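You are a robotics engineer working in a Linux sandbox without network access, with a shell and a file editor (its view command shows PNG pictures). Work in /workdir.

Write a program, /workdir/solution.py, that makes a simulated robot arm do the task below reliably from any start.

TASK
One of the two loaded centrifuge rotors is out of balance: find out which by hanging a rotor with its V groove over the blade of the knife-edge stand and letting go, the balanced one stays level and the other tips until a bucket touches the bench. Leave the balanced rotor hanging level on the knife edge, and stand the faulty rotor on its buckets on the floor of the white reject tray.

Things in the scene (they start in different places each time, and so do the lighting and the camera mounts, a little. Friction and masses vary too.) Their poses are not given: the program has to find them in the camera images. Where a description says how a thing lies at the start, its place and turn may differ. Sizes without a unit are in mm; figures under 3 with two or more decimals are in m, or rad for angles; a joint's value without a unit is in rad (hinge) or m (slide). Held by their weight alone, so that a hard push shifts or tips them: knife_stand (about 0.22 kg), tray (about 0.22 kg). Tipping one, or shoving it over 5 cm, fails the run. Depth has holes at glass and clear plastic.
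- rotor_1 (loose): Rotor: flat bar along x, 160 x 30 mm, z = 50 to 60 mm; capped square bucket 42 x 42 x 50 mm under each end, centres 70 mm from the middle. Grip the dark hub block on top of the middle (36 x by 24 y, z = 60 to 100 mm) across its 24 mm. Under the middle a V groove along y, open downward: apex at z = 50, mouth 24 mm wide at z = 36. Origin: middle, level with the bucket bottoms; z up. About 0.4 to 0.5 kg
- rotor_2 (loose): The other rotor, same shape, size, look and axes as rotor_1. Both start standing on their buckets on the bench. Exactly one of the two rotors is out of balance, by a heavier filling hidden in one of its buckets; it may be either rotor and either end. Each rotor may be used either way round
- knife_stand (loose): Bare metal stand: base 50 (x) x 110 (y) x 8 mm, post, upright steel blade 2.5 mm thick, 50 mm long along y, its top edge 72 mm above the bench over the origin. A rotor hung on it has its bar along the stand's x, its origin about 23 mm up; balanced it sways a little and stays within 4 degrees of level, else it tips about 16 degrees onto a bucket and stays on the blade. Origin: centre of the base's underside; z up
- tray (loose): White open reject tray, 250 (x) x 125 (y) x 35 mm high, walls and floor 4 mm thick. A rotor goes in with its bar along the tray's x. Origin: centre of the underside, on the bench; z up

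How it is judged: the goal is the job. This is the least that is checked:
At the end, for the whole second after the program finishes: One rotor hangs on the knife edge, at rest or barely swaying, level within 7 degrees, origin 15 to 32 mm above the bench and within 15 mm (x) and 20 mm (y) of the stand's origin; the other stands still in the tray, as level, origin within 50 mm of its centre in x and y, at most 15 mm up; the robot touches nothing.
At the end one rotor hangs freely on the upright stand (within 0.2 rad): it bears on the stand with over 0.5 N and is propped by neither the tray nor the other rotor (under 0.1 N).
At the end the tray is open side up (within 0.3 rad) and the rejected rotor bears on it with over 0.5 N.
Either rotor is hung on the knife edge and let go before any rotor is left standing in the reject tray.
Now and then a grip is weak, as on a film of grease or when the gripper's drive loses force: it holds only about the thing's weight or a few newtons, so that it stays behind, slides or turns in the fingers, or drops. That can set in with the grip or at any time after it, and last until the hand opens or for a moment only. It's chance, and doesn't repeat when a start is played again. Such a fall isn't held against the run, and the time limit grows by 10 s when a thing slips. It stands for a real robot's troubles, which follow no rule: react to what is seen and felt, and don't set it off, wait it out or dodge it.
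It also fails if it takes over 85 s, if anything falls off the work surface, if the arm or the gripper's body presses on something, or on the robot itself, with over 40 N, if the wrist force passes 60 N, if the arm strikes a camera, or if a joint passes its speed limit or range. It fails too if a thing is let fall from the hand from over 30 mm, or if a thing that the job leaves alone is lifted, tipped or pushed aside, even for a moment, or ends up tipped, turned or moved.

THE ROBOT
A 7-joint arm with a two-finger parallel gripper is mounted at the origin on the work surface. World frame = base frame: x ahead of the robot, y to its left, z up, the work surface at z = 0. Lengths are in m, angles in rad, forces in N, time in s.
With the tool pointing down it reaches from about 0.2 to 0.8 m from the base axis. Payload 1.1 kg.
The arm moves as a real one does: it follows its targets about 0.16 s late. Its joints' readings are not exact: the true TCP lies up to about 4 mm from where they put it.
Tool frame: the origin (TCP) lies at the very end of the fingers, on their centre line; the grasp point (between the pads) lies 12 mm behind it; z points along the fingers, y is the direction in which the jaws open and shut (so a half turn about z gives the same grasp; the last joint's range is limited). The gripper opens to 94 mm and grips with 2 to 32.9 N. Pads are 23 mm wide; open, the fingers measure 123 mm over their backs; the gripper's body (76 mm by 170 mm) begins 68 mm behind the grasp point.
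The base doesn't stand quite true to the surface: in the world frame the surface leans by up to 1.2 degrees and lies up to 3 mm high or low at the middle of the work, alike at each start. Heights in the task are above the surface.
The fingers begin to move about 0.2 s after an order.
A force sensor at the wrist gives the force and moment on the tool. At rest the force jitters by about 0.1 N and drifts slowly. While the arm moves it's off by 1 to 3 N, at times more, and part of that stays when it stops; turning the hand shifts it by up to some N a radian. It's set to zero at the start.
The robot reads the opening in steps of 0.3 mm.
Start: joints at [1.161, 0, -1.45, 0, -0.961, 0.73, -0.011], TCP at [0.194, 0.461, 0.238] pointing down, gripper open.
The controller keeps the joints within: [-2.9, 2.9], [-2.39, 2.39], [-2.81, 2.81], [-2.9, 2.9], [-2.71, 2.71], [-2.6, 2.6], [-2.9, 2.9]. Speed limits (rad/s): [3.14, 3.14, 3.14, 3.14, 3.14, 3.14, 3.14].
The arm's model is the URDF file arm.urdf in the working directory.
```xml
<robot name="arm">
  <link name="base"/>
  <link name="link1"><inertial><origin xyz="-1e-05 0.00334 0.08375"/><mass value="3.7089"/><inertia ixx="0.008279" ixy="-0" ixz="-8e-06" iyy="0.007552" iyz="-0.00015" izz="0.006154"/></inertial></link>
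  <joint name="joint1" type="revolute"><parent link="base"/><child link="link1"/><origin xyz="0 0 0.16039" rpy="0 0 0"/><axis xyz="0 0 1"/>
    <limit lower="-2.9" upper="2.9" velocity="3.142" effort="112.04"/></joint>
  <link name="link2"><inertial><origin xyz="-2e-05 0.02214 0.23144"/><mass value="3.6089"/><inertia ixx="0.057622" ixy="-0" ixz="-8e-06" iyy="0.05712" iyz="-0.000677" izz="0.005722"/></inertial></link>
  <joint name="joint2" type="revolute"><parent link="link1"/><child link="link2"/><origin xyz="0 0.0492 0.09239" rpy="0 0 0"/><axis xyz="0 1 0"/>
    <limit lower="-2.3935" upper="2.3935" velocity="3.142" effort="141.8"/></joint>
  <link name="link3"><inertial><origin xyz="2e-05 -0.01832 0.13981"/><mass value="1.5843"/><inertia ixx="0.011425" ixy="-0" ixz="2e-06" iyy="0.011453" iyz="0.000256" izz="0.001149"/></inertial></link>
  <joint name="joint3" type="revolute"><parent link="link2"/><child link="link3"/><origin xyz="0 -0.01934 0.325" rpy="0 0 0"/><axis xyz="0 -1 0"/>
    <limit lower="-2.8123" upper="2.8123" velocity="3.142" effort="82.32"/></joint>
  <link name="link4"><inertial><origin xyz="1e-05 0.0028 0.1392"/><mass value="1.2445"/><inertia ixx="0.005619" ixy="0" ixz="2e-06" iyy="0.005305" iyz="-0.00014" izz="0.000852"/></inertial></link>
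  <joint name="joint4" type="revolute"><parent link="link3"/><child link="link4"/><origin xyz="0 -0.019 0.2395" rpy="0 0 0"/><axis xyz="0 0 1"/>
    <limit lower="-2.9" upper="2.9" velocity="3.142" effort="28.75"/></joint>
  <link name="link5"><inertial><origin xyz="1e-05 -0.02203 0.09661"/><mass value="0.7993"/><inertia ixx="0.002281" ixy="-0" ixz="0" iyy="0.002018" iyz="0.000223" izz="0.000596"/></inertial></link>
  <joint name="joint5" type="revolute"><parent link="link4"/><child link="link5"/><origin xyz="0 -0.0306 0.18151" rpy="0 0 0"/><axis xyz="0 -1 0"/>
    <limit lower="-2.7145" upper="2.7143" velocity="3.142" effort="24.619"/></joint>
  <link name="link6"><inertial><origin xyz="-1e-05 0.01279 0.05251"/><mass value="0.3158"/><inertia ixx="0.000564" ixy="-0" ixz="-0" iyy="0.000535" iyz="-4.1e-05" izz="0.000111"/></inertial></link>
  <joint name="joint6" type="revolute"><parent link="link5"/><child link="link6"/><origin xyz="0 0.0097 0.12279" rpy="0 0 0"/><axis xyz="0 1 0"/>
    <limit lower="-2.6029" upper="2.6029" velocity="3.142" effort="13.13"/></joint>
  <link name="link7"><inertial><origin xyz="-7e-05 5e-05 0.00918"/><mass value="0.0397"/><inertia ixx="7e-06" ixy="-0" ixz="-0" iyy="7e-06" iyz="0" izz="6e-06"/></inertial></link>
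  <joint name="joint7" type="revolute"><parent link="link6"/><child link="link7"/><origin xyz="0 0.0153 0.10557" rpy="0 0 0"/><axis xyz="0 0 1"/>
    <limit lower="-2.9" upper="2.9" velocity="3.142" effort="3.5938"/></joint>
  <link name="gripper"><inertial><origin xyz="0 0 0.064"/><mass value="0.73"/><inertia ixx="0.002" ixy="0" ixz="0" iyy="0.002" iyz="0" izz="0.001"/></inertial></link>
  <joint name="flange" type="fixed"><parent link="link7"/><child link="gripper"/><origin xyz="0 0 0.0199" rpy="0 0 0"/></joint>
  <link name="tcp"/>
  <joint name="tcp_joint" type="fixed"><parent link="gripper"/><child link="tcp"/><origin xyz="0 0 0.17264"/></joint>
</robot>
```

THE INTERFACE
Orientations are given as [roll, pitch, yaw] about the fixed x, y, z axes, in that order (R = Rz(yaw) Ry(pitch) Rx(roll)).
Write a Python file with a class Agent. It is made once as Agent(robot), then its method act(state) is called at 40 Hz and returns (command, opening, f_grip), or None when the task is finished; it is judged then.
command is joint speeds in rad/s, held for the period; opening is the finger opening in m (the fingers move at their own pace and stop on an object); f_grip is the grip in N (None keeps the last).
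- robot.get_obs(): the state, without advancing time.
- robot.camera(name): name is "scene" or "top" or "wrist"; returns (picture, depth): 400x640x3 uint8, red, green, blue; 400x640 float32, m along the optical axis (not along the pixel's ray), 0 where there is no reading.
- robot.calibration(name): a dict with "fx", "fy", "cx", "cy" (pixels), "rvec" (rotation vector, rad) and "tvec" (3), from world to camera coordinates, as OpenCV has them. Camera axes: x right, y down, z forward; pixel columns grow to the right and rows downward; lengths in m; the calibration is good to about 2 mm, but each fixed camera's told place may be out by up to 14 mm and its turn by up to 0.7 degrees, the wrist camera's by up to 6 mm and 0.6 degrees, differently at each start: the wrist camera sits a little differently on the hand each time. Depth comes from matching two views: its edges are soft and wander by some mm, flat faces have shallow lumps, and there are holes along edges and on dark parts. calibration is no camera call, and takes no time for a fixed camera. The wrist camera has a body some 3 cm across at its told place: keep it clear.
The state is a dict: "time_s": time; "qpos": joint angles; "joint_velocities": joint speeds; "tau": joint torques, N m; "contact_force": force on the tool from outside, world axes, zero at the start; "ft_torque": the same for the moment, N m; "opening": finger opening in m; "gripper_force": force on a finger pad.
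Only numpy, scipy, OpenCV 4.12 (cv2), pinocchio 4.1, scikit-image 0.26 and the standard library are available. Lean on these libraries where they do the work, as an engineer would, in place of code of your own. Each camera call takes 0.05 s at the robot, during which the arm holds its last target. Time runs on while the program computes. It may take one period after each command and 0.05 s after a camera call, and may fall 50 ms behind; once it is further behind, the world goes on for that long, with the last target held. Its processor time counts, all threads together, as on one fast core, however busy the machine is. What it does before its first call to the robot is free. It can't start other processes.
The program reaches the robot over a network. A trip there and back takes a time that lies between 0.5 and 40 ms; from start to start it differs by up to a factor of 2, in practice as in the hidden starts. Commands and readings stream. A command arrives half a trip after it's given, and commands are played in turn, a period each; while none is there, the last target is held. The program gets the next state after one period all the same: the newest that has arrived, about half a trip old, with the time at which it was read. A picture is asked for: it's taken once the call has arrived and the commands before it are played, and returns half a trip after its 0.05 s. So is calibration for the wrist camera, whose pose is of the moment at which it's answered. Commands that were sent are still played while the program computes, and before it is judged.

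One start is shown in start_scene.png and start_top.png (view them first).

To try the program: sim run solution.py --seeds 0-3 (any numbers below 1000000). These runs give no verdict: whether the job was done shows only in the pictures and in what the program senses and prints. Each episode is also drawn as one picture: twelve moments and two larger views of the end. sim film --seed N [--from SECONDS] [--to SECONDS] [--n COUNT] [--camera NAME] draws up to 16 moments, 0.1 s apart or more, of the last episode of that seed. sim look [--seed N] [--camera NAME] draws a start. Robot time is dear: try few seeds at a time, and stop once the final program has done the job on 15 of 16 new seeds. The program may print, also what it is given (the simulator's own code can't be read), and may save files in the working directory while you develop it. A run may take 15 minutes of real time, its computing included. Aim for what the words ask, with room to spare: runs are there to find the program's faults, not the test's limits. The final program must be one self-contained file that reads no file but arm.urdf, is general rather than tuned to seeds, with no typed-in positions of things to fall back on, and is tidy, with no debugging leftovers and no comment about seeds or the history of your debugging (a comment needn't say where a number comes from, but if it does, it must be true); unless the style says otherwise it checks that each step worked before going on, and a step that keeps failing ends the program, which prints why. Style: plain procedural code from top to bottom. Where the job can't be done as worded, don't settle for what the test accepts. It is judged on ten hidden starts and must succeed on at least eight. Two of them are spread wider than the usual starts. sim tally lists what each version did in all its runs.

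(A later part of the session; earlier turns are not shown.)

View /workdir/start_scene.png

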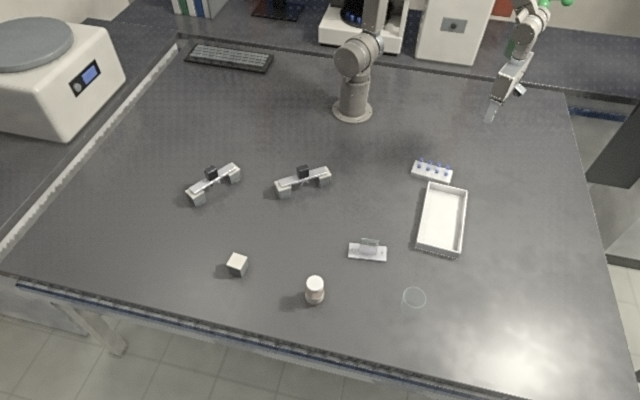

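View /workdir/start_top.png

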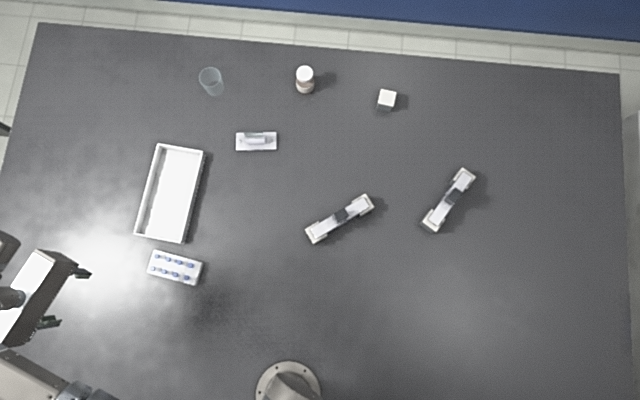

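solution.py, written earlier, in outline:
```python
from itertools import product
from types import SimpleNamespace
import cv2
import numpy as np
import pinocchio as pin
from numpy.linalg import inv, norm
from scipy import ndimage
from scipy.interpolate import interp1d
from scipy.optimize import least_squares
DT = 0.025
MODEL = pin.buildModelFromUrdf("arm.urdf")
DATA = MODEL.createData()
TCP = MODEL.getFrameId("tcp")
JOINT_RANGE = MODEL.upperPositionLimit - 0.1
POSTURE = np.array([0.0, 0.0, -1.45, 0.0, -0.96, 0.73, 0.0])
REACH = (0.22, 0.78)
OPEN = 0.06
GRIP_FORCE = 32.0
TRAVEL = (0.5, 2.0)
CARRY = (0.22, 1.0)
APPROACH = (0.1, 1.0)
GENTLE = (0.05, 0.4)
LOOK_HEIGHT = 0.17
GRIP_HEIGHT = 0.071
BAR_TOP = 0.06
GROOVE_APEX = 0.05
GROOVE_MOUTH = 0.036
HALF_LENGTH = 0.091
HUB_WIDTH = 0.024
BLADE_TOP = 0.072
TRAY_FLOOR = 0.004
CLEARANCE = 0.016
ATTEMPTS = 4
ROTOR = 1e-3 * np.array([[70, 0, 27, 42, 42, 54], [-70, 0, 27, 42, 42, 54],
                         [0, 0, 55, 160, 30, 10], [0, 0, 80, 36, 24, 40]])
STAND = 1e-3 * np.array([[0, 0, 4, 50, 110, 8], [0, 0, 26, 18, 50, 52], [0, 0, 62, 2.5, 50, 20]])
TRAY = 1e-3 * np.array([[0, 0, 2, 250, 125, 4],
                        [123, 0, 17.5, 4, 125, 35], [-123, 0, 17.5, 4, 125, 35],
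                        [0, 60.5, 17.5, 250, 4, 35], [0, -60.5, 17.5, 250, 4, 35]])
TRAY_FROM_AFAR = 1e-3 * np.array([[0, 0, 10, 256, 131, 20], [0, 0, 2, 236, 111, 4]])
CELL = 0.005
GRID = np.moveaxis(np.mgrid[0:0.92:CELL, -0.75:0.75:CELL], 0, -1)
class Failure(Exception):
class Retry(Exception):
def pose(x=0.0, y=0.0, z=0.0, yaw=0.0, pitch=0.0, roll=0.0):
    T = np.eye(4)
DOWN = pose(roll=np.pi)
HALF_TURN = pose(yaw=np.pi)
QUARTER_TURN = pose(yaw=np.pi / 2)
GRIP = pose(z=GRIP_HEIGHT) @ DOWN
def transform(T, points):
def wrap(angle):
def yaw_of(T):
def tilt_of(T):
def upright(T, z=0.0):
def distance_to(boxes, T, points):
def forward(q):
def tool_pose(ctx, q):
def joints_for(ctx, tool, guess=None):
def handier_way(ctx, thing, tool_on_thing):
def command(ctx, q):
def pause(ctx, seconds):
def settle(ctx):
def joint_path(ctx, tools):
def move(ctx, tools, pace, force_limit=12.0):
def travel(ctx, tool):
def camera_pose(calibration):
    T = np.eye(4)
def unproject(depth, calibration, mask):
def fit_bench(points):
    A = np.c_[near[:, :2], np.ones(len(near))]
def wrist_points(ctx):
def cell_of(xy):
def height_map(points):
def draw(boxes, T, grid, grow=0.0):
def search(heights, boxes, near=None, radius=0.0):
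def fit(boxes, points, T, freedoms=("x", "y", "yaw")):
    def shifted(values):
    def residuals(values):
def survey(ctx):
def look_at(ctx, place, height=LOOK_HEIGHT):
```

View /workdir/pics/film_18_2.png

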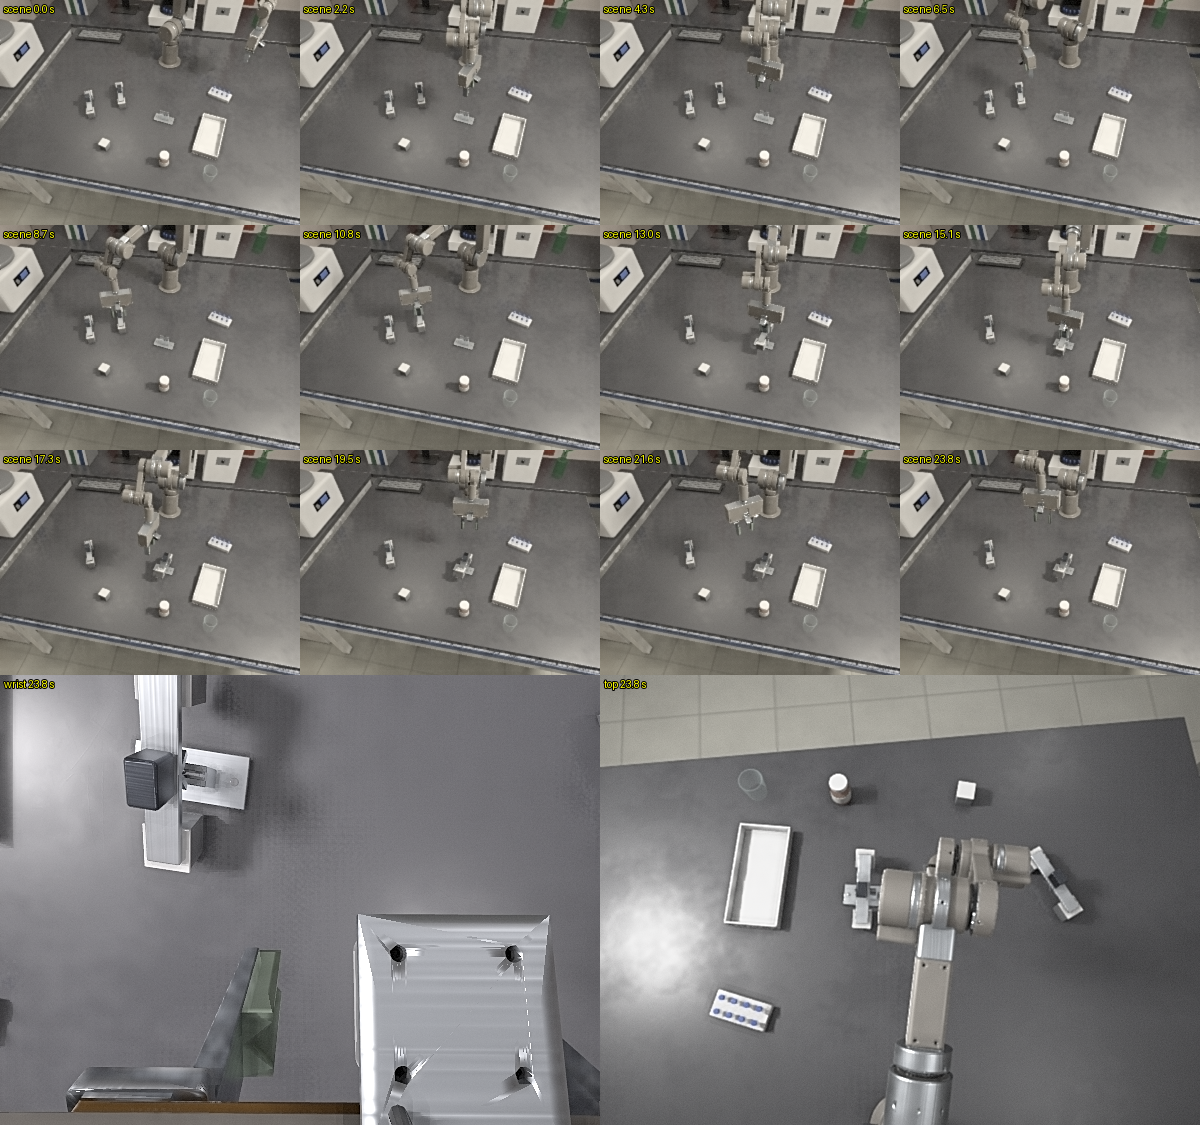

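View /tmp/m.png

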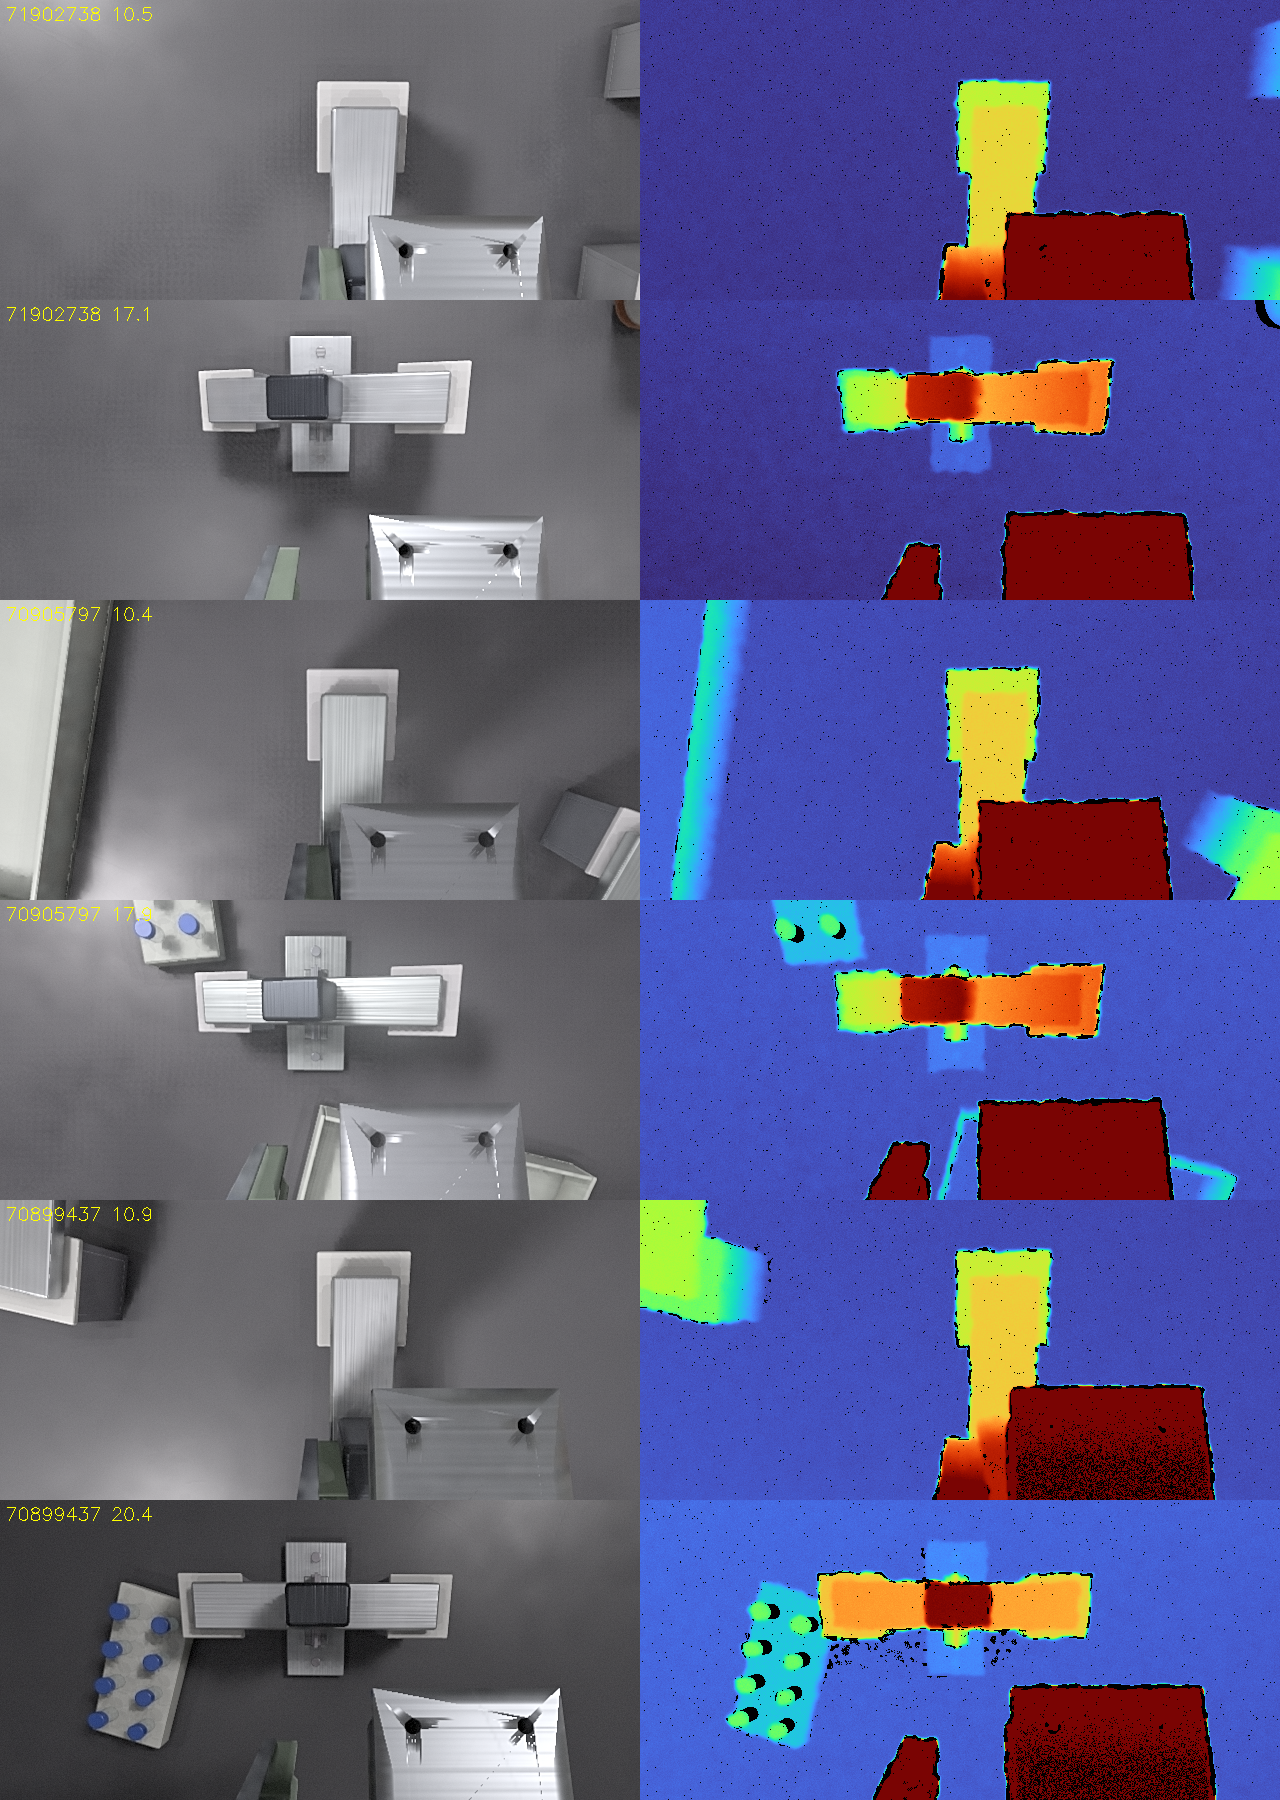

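```bash
cd /workdir; cat > lg.py <<'E'
from solution import *
import pickle,sys
np.set_printoptions(precision=1,suppress=True,linewidth=200)
L,P=pickle.load(open(f'd/l_{sys.argv[1]}.pkl','rb'))
for s,q,ph in L[::int(sys.argv[4])]:
    if float(sys.argv[2])<s['time_s']<float(sys.argv[3]):
        print('%.2f'%s['time_s'],ph[:12],forward(s['qpos'])[:3,3]*1e3,(forward(s['qpos'])-forward(q))[:3,3]*1e3,'dq7 %.0f'%((s['qpos']-q)[6]*1e3),s['contact_force'],s['ft_torque']*100,'%.1f %.1f'%(s['opening']*1e3,s['gripper_force']))
E
python3 lg.py 71902738 5.4 10.6 5; python3 lg.py 71902738 12.6 15.4 3; python3 - <<'E'
from solution import *
import pickle
np.set_printoptions(precision=1,suppress=True,linewidth=200)
for i in (71902738,70905797):
  L,P=pickle.load(open(f'd/l_{i}.pkl','rb'))
  for n,t,o,c in P[2:8]:
    s=min(L,key=lambda l:abs(l[0]['time_s']-t-.1))[0]
    print(t,s['time_s'],(inv(forward(s['qpos']))@camera_pose(c))[:3,3]*1e3)
E
```

```text
5.43 measure_roto [ 389.3 -134.7  169.6] [25.4 48.3  2.9] dq7 -80 [-3.3 -0.4  0.3] [-5.5  0.2  1.2] 59.9 0.0
5.56 measure_roto [ 372.2 -168.4  168.2] [10.6 19.1  1.7] dq7 -30 [-4.2 -0.2  0.4] [-7.3  2.1  0.5] 59.9 0.0
5.68 measure_roto [ 365.1 -181.8  167.6] [3.5 5.7 1.1] dq7 -7 [-2.6 -0.7 -0.2] [-2.5 -0.2  0.7] 59.9 0.0
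5.81 measure_roto [ 363.4 -185.2  167.6] [1.8 2.3 1.1] dq7 -1 [-2.8  0.1  0.1] [ 0.6 -2.4  1. ] 59.9 0.0
6.08 grip [ 362.6 -186.8  167.6] [1.  0.7 1.1] dq7 1 [-2.7  0.2  0.3] [ 0.8 -2.8  1.9] 59.9 0.0
6.20 grip [ 362.4 -187.2  167.6] [-0.4  1.5  1.9] dq7 33 [-2.4  0.4 -0. ] [ 0.7 -2.3  1.4] 59.9 0.0
6.33 grip [ 362.3 -187.5  167.6] [-5.7  5.8  5.5] dq7 143 [-2.5  0.1  0. ] [ 0.9 -1.1  0. ] 59.9 0.0
6.45 grip [ 362.5 -188.9  163.4] [-14.   12.4   7.3] dq7 267 [-2.9  0.2  0.4] [2.9 0.2 0.7] 59.9 0.0
6.58 grip [ 369.  -194.8  157.4] [-16.8  15.    8. ] dq7 324 [-2.2 -0.4 -0.9] [ 1.  -1.8  1.3] 59.9 0.0
6.70 grip [ 378.  -202.8  151. ] [-17.1  15.6   8.4] dq7 338 [-1.8 -0.1 -0.7] [ 0.2 -1.7  1.7] 59.9 0.0
6.83 grip [ 387.2 -211.2  144.3] [-17.2  15.9   8.4] dq7 341 [-1.3 -0.6  0.6] [ 1.1 -1.7  2.1] 59.9 0.0
6.95 grip [ 396.6 -219.6  137.7] [-16.9  15.9   8.3] dq7 336 [-1.5 -0.8  0.3] [ 0.6 -2.   2.3] 59.9 0.0
7.08 grip [ 405.8 -227.9  131.1] [-14.4  13.9   6.7] dq7 275 [-1.1 -0.8 -0.4] [-0.8 -1.4  2.4] 59.9 0.0
7.20 grip [ 413.5 -234.9  125.3] [-9.2  9.3  2.9] dq7 146 [-1.  -1.3 -0.1] [-1.6 -2.1  3.3] 59.9 0.0
7.33 grip [ 417.7 -238.7  122. ] [-5.3  5.7 -0.3] dq7 45 [-1.3 -0.9 -0.2] [-0.9 -2.2  2.2] 59.9 0.0
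7.45 grip [ 419.4 -240.3  121.4] [-3.5  4.1 -0.8] dq7 11 [-0.9 -0.8 -0.3] [ 1.5 -0.5  2. ] 59.9 0.0
7.58 grip [ 421.4 -242.6  122.5] [-1.5  1.7  0.3] dq7 3 [-0.8 -1.   0.1] [-0.3 -0.2  2. ] 59.9 0.0
7.70 grip [ 422.6 -243.7  122.9] [-0.4  0.7  0.7] dq7 1 [-0.9 -0.7 -0.3] [ 0.  -1.   2.5] 59.9 0.0
7.83 grip [ 423.  -244.2  122.9] [0.1 0.2 2.3] dq7 0 [-1.2 -0.8 -0.3] [-0.  -0.6  1.7] 59.9 0.0
7.95 grip [ 423.4 -244.5  122.4] [ 0.3 -0.1  8.3] dq7 0 [-1.4 -0.8  0. ] [1.5 2.  1.8] 59.9 0.0
8.07 grip [ 426.2 -246.2  120.6] [ 3.1 -1.9 17.5] dq7 0 [-1.2 -0.6  1.3] [ 0.2 -1.2  1.3] 59.9 0.0
8.20 grip [ 426.7 -246.6  111.6] [ 3.5 -2.3 20.4] dq7 0 [-0.6 -1.   0.5] [-0.1 -0.9  1.8] 59.9 0.0
8.32 grip [ 424.8 -245.5   97.8] [ 1.7 -1.3 18.3] dq7 0 [-0.8 -0.8 -0.1] [1.  0.2 1.8] 59.9 0.0
8.45 grip [ 424.  -245.    85.1] [ 0.9 -0.9 14.3] dq7 0 [-0.1 -1.4 -0.3] [ 0.3 -0.3  1.2] 59.9 0.0
8.57 grip [ 423.5 -244.7   74.8] [ 0.5 -0.6  7.3] dq7 0 [-0.8 -1.2 -0.8] [ 0.7 -0.6  2.3] 59.9 0.0
8.70 grip [ 423.3 -244.6   69.5] [ 0.2 -0.5  2.2] dq7 0 [-0.8 -1.1 -0.2] [0.7 0.3 2.3] 59.9 0.0
8.82 grip [ 423.6 -244.8   68.4] [ 0.5 -0.7  1.1] dq7 0 [-0.5 -1.3 -0.1] [ 1.  -0.3  1.9] 59.9 0.0
8.95 grip [ 423.7 -244.9   68.3] [ 0.7 -0.8  1.1] dq7 -0 [-0.6 -1.  -0.1] [0.7 0.6 0.5] 59.9 0.0
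9.07 grip [ 423.7 -244.8   68.3] [ 0.6 -0.7  1. ] dq7 0 [-0.9 -1.   0.2] [ 1.2 -0.1  1.8] 59.9 0.0
9.20 grip [ 423.6 -244.8   68.2] [ 0.6 -0.7  0.9] dq7 0 [-0.8 -1.  -0. ] [ 0.7 -0.4  1.3] 47.4 0.0
9.32 grip [ 423.6 -244.8   68.2] [ 0.6 -0.7  0.9] dq7 0 [-1.1 -0.1 -2.3] [-26.9 -10.5  -3.6] 24.1 31.6
9.45 lift [ 423.8 -245.1   68. ] [ 0.8 -1.   0.7] dq7 -0 [-0.5 -0.3  0.6] [ 4.5 -9.6  2.7] 24.1 31.4
9.57 lift [ 423.8 -245.1   68. ] [ 0.8 -1.  -0.1] dq7 0 [-0.4 -0.5  1. ] [ 3.2 -9.5  1.8] 24.1 31.4
9.70 lift [ 423.8 -245.1   68. ] [ 0.7 -0.9 -3.3] dq7 1 [-0.4 -0.3  1. ] [ 3.7 -9.6  2.4] 24.1 31.4
9.82 lift [ 423.5 -245.    68. ] [ 0.4 -0.7 -8.8] dq7 1 [ 0.4 -1.9 -0.3] [-27.6 -26.4   3.7] 24.1 31.3
9.95 lift [ 420.1 -242.9   68.7] [ -3.    1.4 -13.4] dq7 1 [-1.4 -0.8 -5.1] [ 5.5 -3.2  0.3] 24.1 31.5
10.07 lift [ 420.2 -243.    74.5] [ -2.8   1.4 -10.3] dq7 1 [-0.9 -1.1 -5.1] [ 2.2 -9.1  1.4] 24.1 31.5
10.20 lift [ 422.7 -244.5   81.9] [-0.3 -0.1 -3.4] dq7 0 [-0.9 -1.3 -4.3] [  0.1 -11.3   2.4] 24.1 31.5
10.32 lift [ 423.2 -244.9   84.8] [ 0.1 -0.5 -0.5] dq7 0 [-0.6 -1.1 -5. ] [ 2.6 -9.2  1.1] 24.1 31.5
10.45 lift [ 423.1 -244.9   85.4] [ 0.  -0.5  0.1] dq7 0 [-0.9 -0.9 -5. ] [ 3.  -7.9  1.4] 24.1 31.5
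12.63 after_lift [532.9  31.  126.7] [ -3.  -14.7   4.9] dq7 -19 [-1.5 -1.  -4.1] [  9.9 -14.4   1.9] 24.1 31.5
12.71 after_lift [535.2  38.3 125.5] [-0.8 -7.4  3.8] dq7 -9 [-1.2 -0.6 -4.1] [  9.5 -14.1   1.8] 24.1 31.5
12.78 after_lift [535.7  42.3 124.3] [-0.2 -3.5  2.6] dq7 -4 [-1.4 -0.2 -4.8] [  4.8 -10.    2.3] 24.1 31.5
12.86 after_lift [535.9  44.  123.5] [-0.1 -1.7  1.8] dq7 -2 [-1.9 -0.8 -4.6] [ 2.5 -8.2  2.4] 24.1 31.5
12.98 lower [536.2  45.1 123. ] [ 0.2 -0.6  1.3] dq7 -0 [-1.8 -1.3 -4.9] [-0.4 -9.1  2.4] 24.1 31.5
13.06 lower [536.3  45.4 122.9] [ 0.2 -0.3  1.4] dq7 -0 [-1.6 -1.1 -4.7] [-0.7 -8.8  1.9] 24.1 31.5
13.13 lower [536.4  45.6 122.8] [ 0.  -0.1  2.2] dq7 0 [-1.9 -1.  -4.6] [-0.9 -8.8  1.9] 24.1 31.5
13.21 lower [536.5  45.7 122.5] [-0.5  0.1  3.8] dq7 0 [-1.8 -1.1 -4.7] [-1.3 -7.8  2.8] 24.1 31.5
13.28 lower [536.7  45.7 121.8] [-1.2  0.2  5.9] dq7 1 [-1.7 -0.9 -4.5] [-0.4 -7.7  2.4] 24.1 31.5
13.36 lower [537.1  45.8 120.4] [-1.9  0.4  7.9] dq7 1 [-1.7 -1.1 -4.4] [-0.3 -8.4  2. ] 24.1 31.5
13.43 lower [538.4  45.9 118.3] [-1.7  0.6  9.3] dq7 1 [-2.1 -1.2 -4.7] [-1.2 -7.7  2.7] 24.1 31.5
13.51 lower [540.3  46.  115.8] [-0.9  0.9 10.1] dq7 2 [-1.8 -0.7 -4.3] [-0.5 -9.7  2.4] 24.1 31.5
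13.58 lower [542.   46.1 112.9] [-0.3  1.2 10.6] dq7 2 [-1.9 -1.3 -4.9] [-1.1 -7.8  2.2] 24.1 31.5
13.66 lower [543.7  46.2 110. ] [ 0.5  1.4 10.5] dq7 3 [-1.3 -0.7 -4.6] [-1.1 -7.2  2. ] 24.1 31.5
13.73 lower [545.3  46.3 107.1] [1.5 1.6 9.5] dq7 2 [-1.5 -0.8 -4.4] [ -1.6 -12.4   1.9] 24.1 31.5
13.81 lower [545.6  46.3 103.5] [1.5 1.6 6.9] dq7 1 [-1.5 -0.9 -4.4] [ -0.8 -10.2   1.9] 24.1 31.5
13.88 lower [545.1  46.3 100.4] [1.  1.6 4. ] dq7 1 [-1.7 -0.7 -4.9] [-0.8 -7.2  2.4] 24.1 31.5
13.96 lower [545.   46.3  98.6] [0.8 1.6 2.4] dq7 1 [-1.6 -0.5 -4.8] [-1.2 -7.7  1.9] 24.1 31.5
14.03 lower [545.   46.3  97.8] [0.8 1.6 2.4] dq7 0 [-1.7 -1.1 -5.2] [-1.4 -7.8  2.4] 24.1 31.5
14.11 lower [545.1  46.3  97.5] [0.9 1.6 2.8] dq7 0 [-1.3 -0.7 -4.6] [-1.  -8.6  2. ] 24.1 31.5
14.18 lower [545.1  46.3  96.9] [0.9 1.6 2.9] dq7 0 [-1.5 -0.8 -4.7] [-0.4 -9.4  2.2] 24.1 31.5
14.26 lower [545.   46.3  96.1] [0.8 1.6 2.8] dq7 0 [-1.5 -0.8 -4.6] [-1.2 -8.7  1.8] 24.1 31.5
14.33 lower [544.8  46.3  95.3] [0.6 1.5 2.6] dq7 0 [-1.8 -0.3 -4.1] [-0.7 -2.4  1.7] 24.1 31.5
14.41 lower [544.4  46.2  94.6] [0.2 1.5 2.4] dq7 0 [-2.2 -0.8 -3.3] [ 1.6 11.4  0.9] 24.1 31.4
14.48 lower [544.4  46.2  93.9] [0.2 1.5 2.2] dq7 0 [-2.5 -0.8 -3.6] [0.  7.8 0.7] 24.1 31.4
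14.56 lower [544.6  46.2  93.3] [0.4 1.5 2.2] dq7 0 [-2.1 -0.8 -3.9] [0.1 5.5 1.1] 24.1 31.4
14.63 lower [544.6  46.2  92.7] [0.5 1.5 2.2] dq7 0 [-2.2 -0.7 -3.4] [1.3 7.3 1. ] 24.1 31.4
14.71 lower [544.7  46.2  92.3] [0.5 1.4 2.1] dq7 0 [-2.6  0.6 -1.3] [21.4 19.7  0.7] 24.1 31.5
14.78 lower [545.1  45.7  92.3] [1.  1.  2.1] dq7 0 [-2.8  0.2 -0.5] [17.4 18.5  1.3] 24.1 31.4
14.86 lower [545.4  45.4  92.2] [1.2 0.7 2. ] dq7 0 [-3.1  0.6  0.7] [23.5 20.7  1.5] 24.1 31.5
14.93 lower [545.5  45.3  92.2] [1.3 0.5 1.7] dq7 0 [-2.8  0.8  1.3] [28.3 22.2  1.5] 24.1 31.5
15.01 release [545.5  45.2  92.2] [1.4 0.5 1.7] dq7 0 [-2.8  0.9  2. ] [30.8 21.2  1.3] 24.1 31.5
15.08 release [545.5  45.2  92.1] [1.4 0.4 1.7] dq7 0 [-3.1  1.   2.4] [33.8 20.6  2.1] 24.1 31.5
15.16 release [545.5  45.2  92.1] [1.4 0.4 1.7] dq7 -0 [-3.   1.3  3.1] [35.5 20.   2. ] 24.1 31.5
15.23 release [545.7  44.9  91.6] [1.5 0.1 1.2] dq7 -0 [-1.6 -0.9  0.1] [ 1.5 -1.2  2.1] 32.2 0.0
15.31 release [545.4  44.7  91.1] [ 1.2 -0.   0.7] dq7 -0 [-1.5 -0.8  0. ] [ 0.2 -0.   1.7] 46.2 0.0
15.38 measure_roto [545.3  44.7  91. ] [ 1.1 -0.1 -0. ] dq7 -0 [-1.6 -0.5 -0.1] [ 0.4 -0.9  1.5] 56.9 0.0
2.7333 2.8833 [ -66.2   21.5 -153.2]
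4.5333 4.6833 [ -66.5   20.6 -152.9]
5.9083 6.075 [ -65.7   21.5 -152.9]
10.5 10.6333 [ -66.    21.  -152.8]
12.9083 13.0083 [ -66.    20.7 -153. ]
17.0583 17.2167 [ -66.1   21.  -152.6]
2.325 2.4667 [ -66.4   21.4 -153.3]
4.2417 4.4083 [ -66.6   20.6 -152.9]
5.8333 6.0 [ -65.    20.9 -153.1]
10.425 10.5667 [ -66.    21.  -152.7]
13.2417 13.3417 [ -65.9   20.9 -152.9]
17.8917 18.0667 [ -66.2   20.5 -153. ]
```

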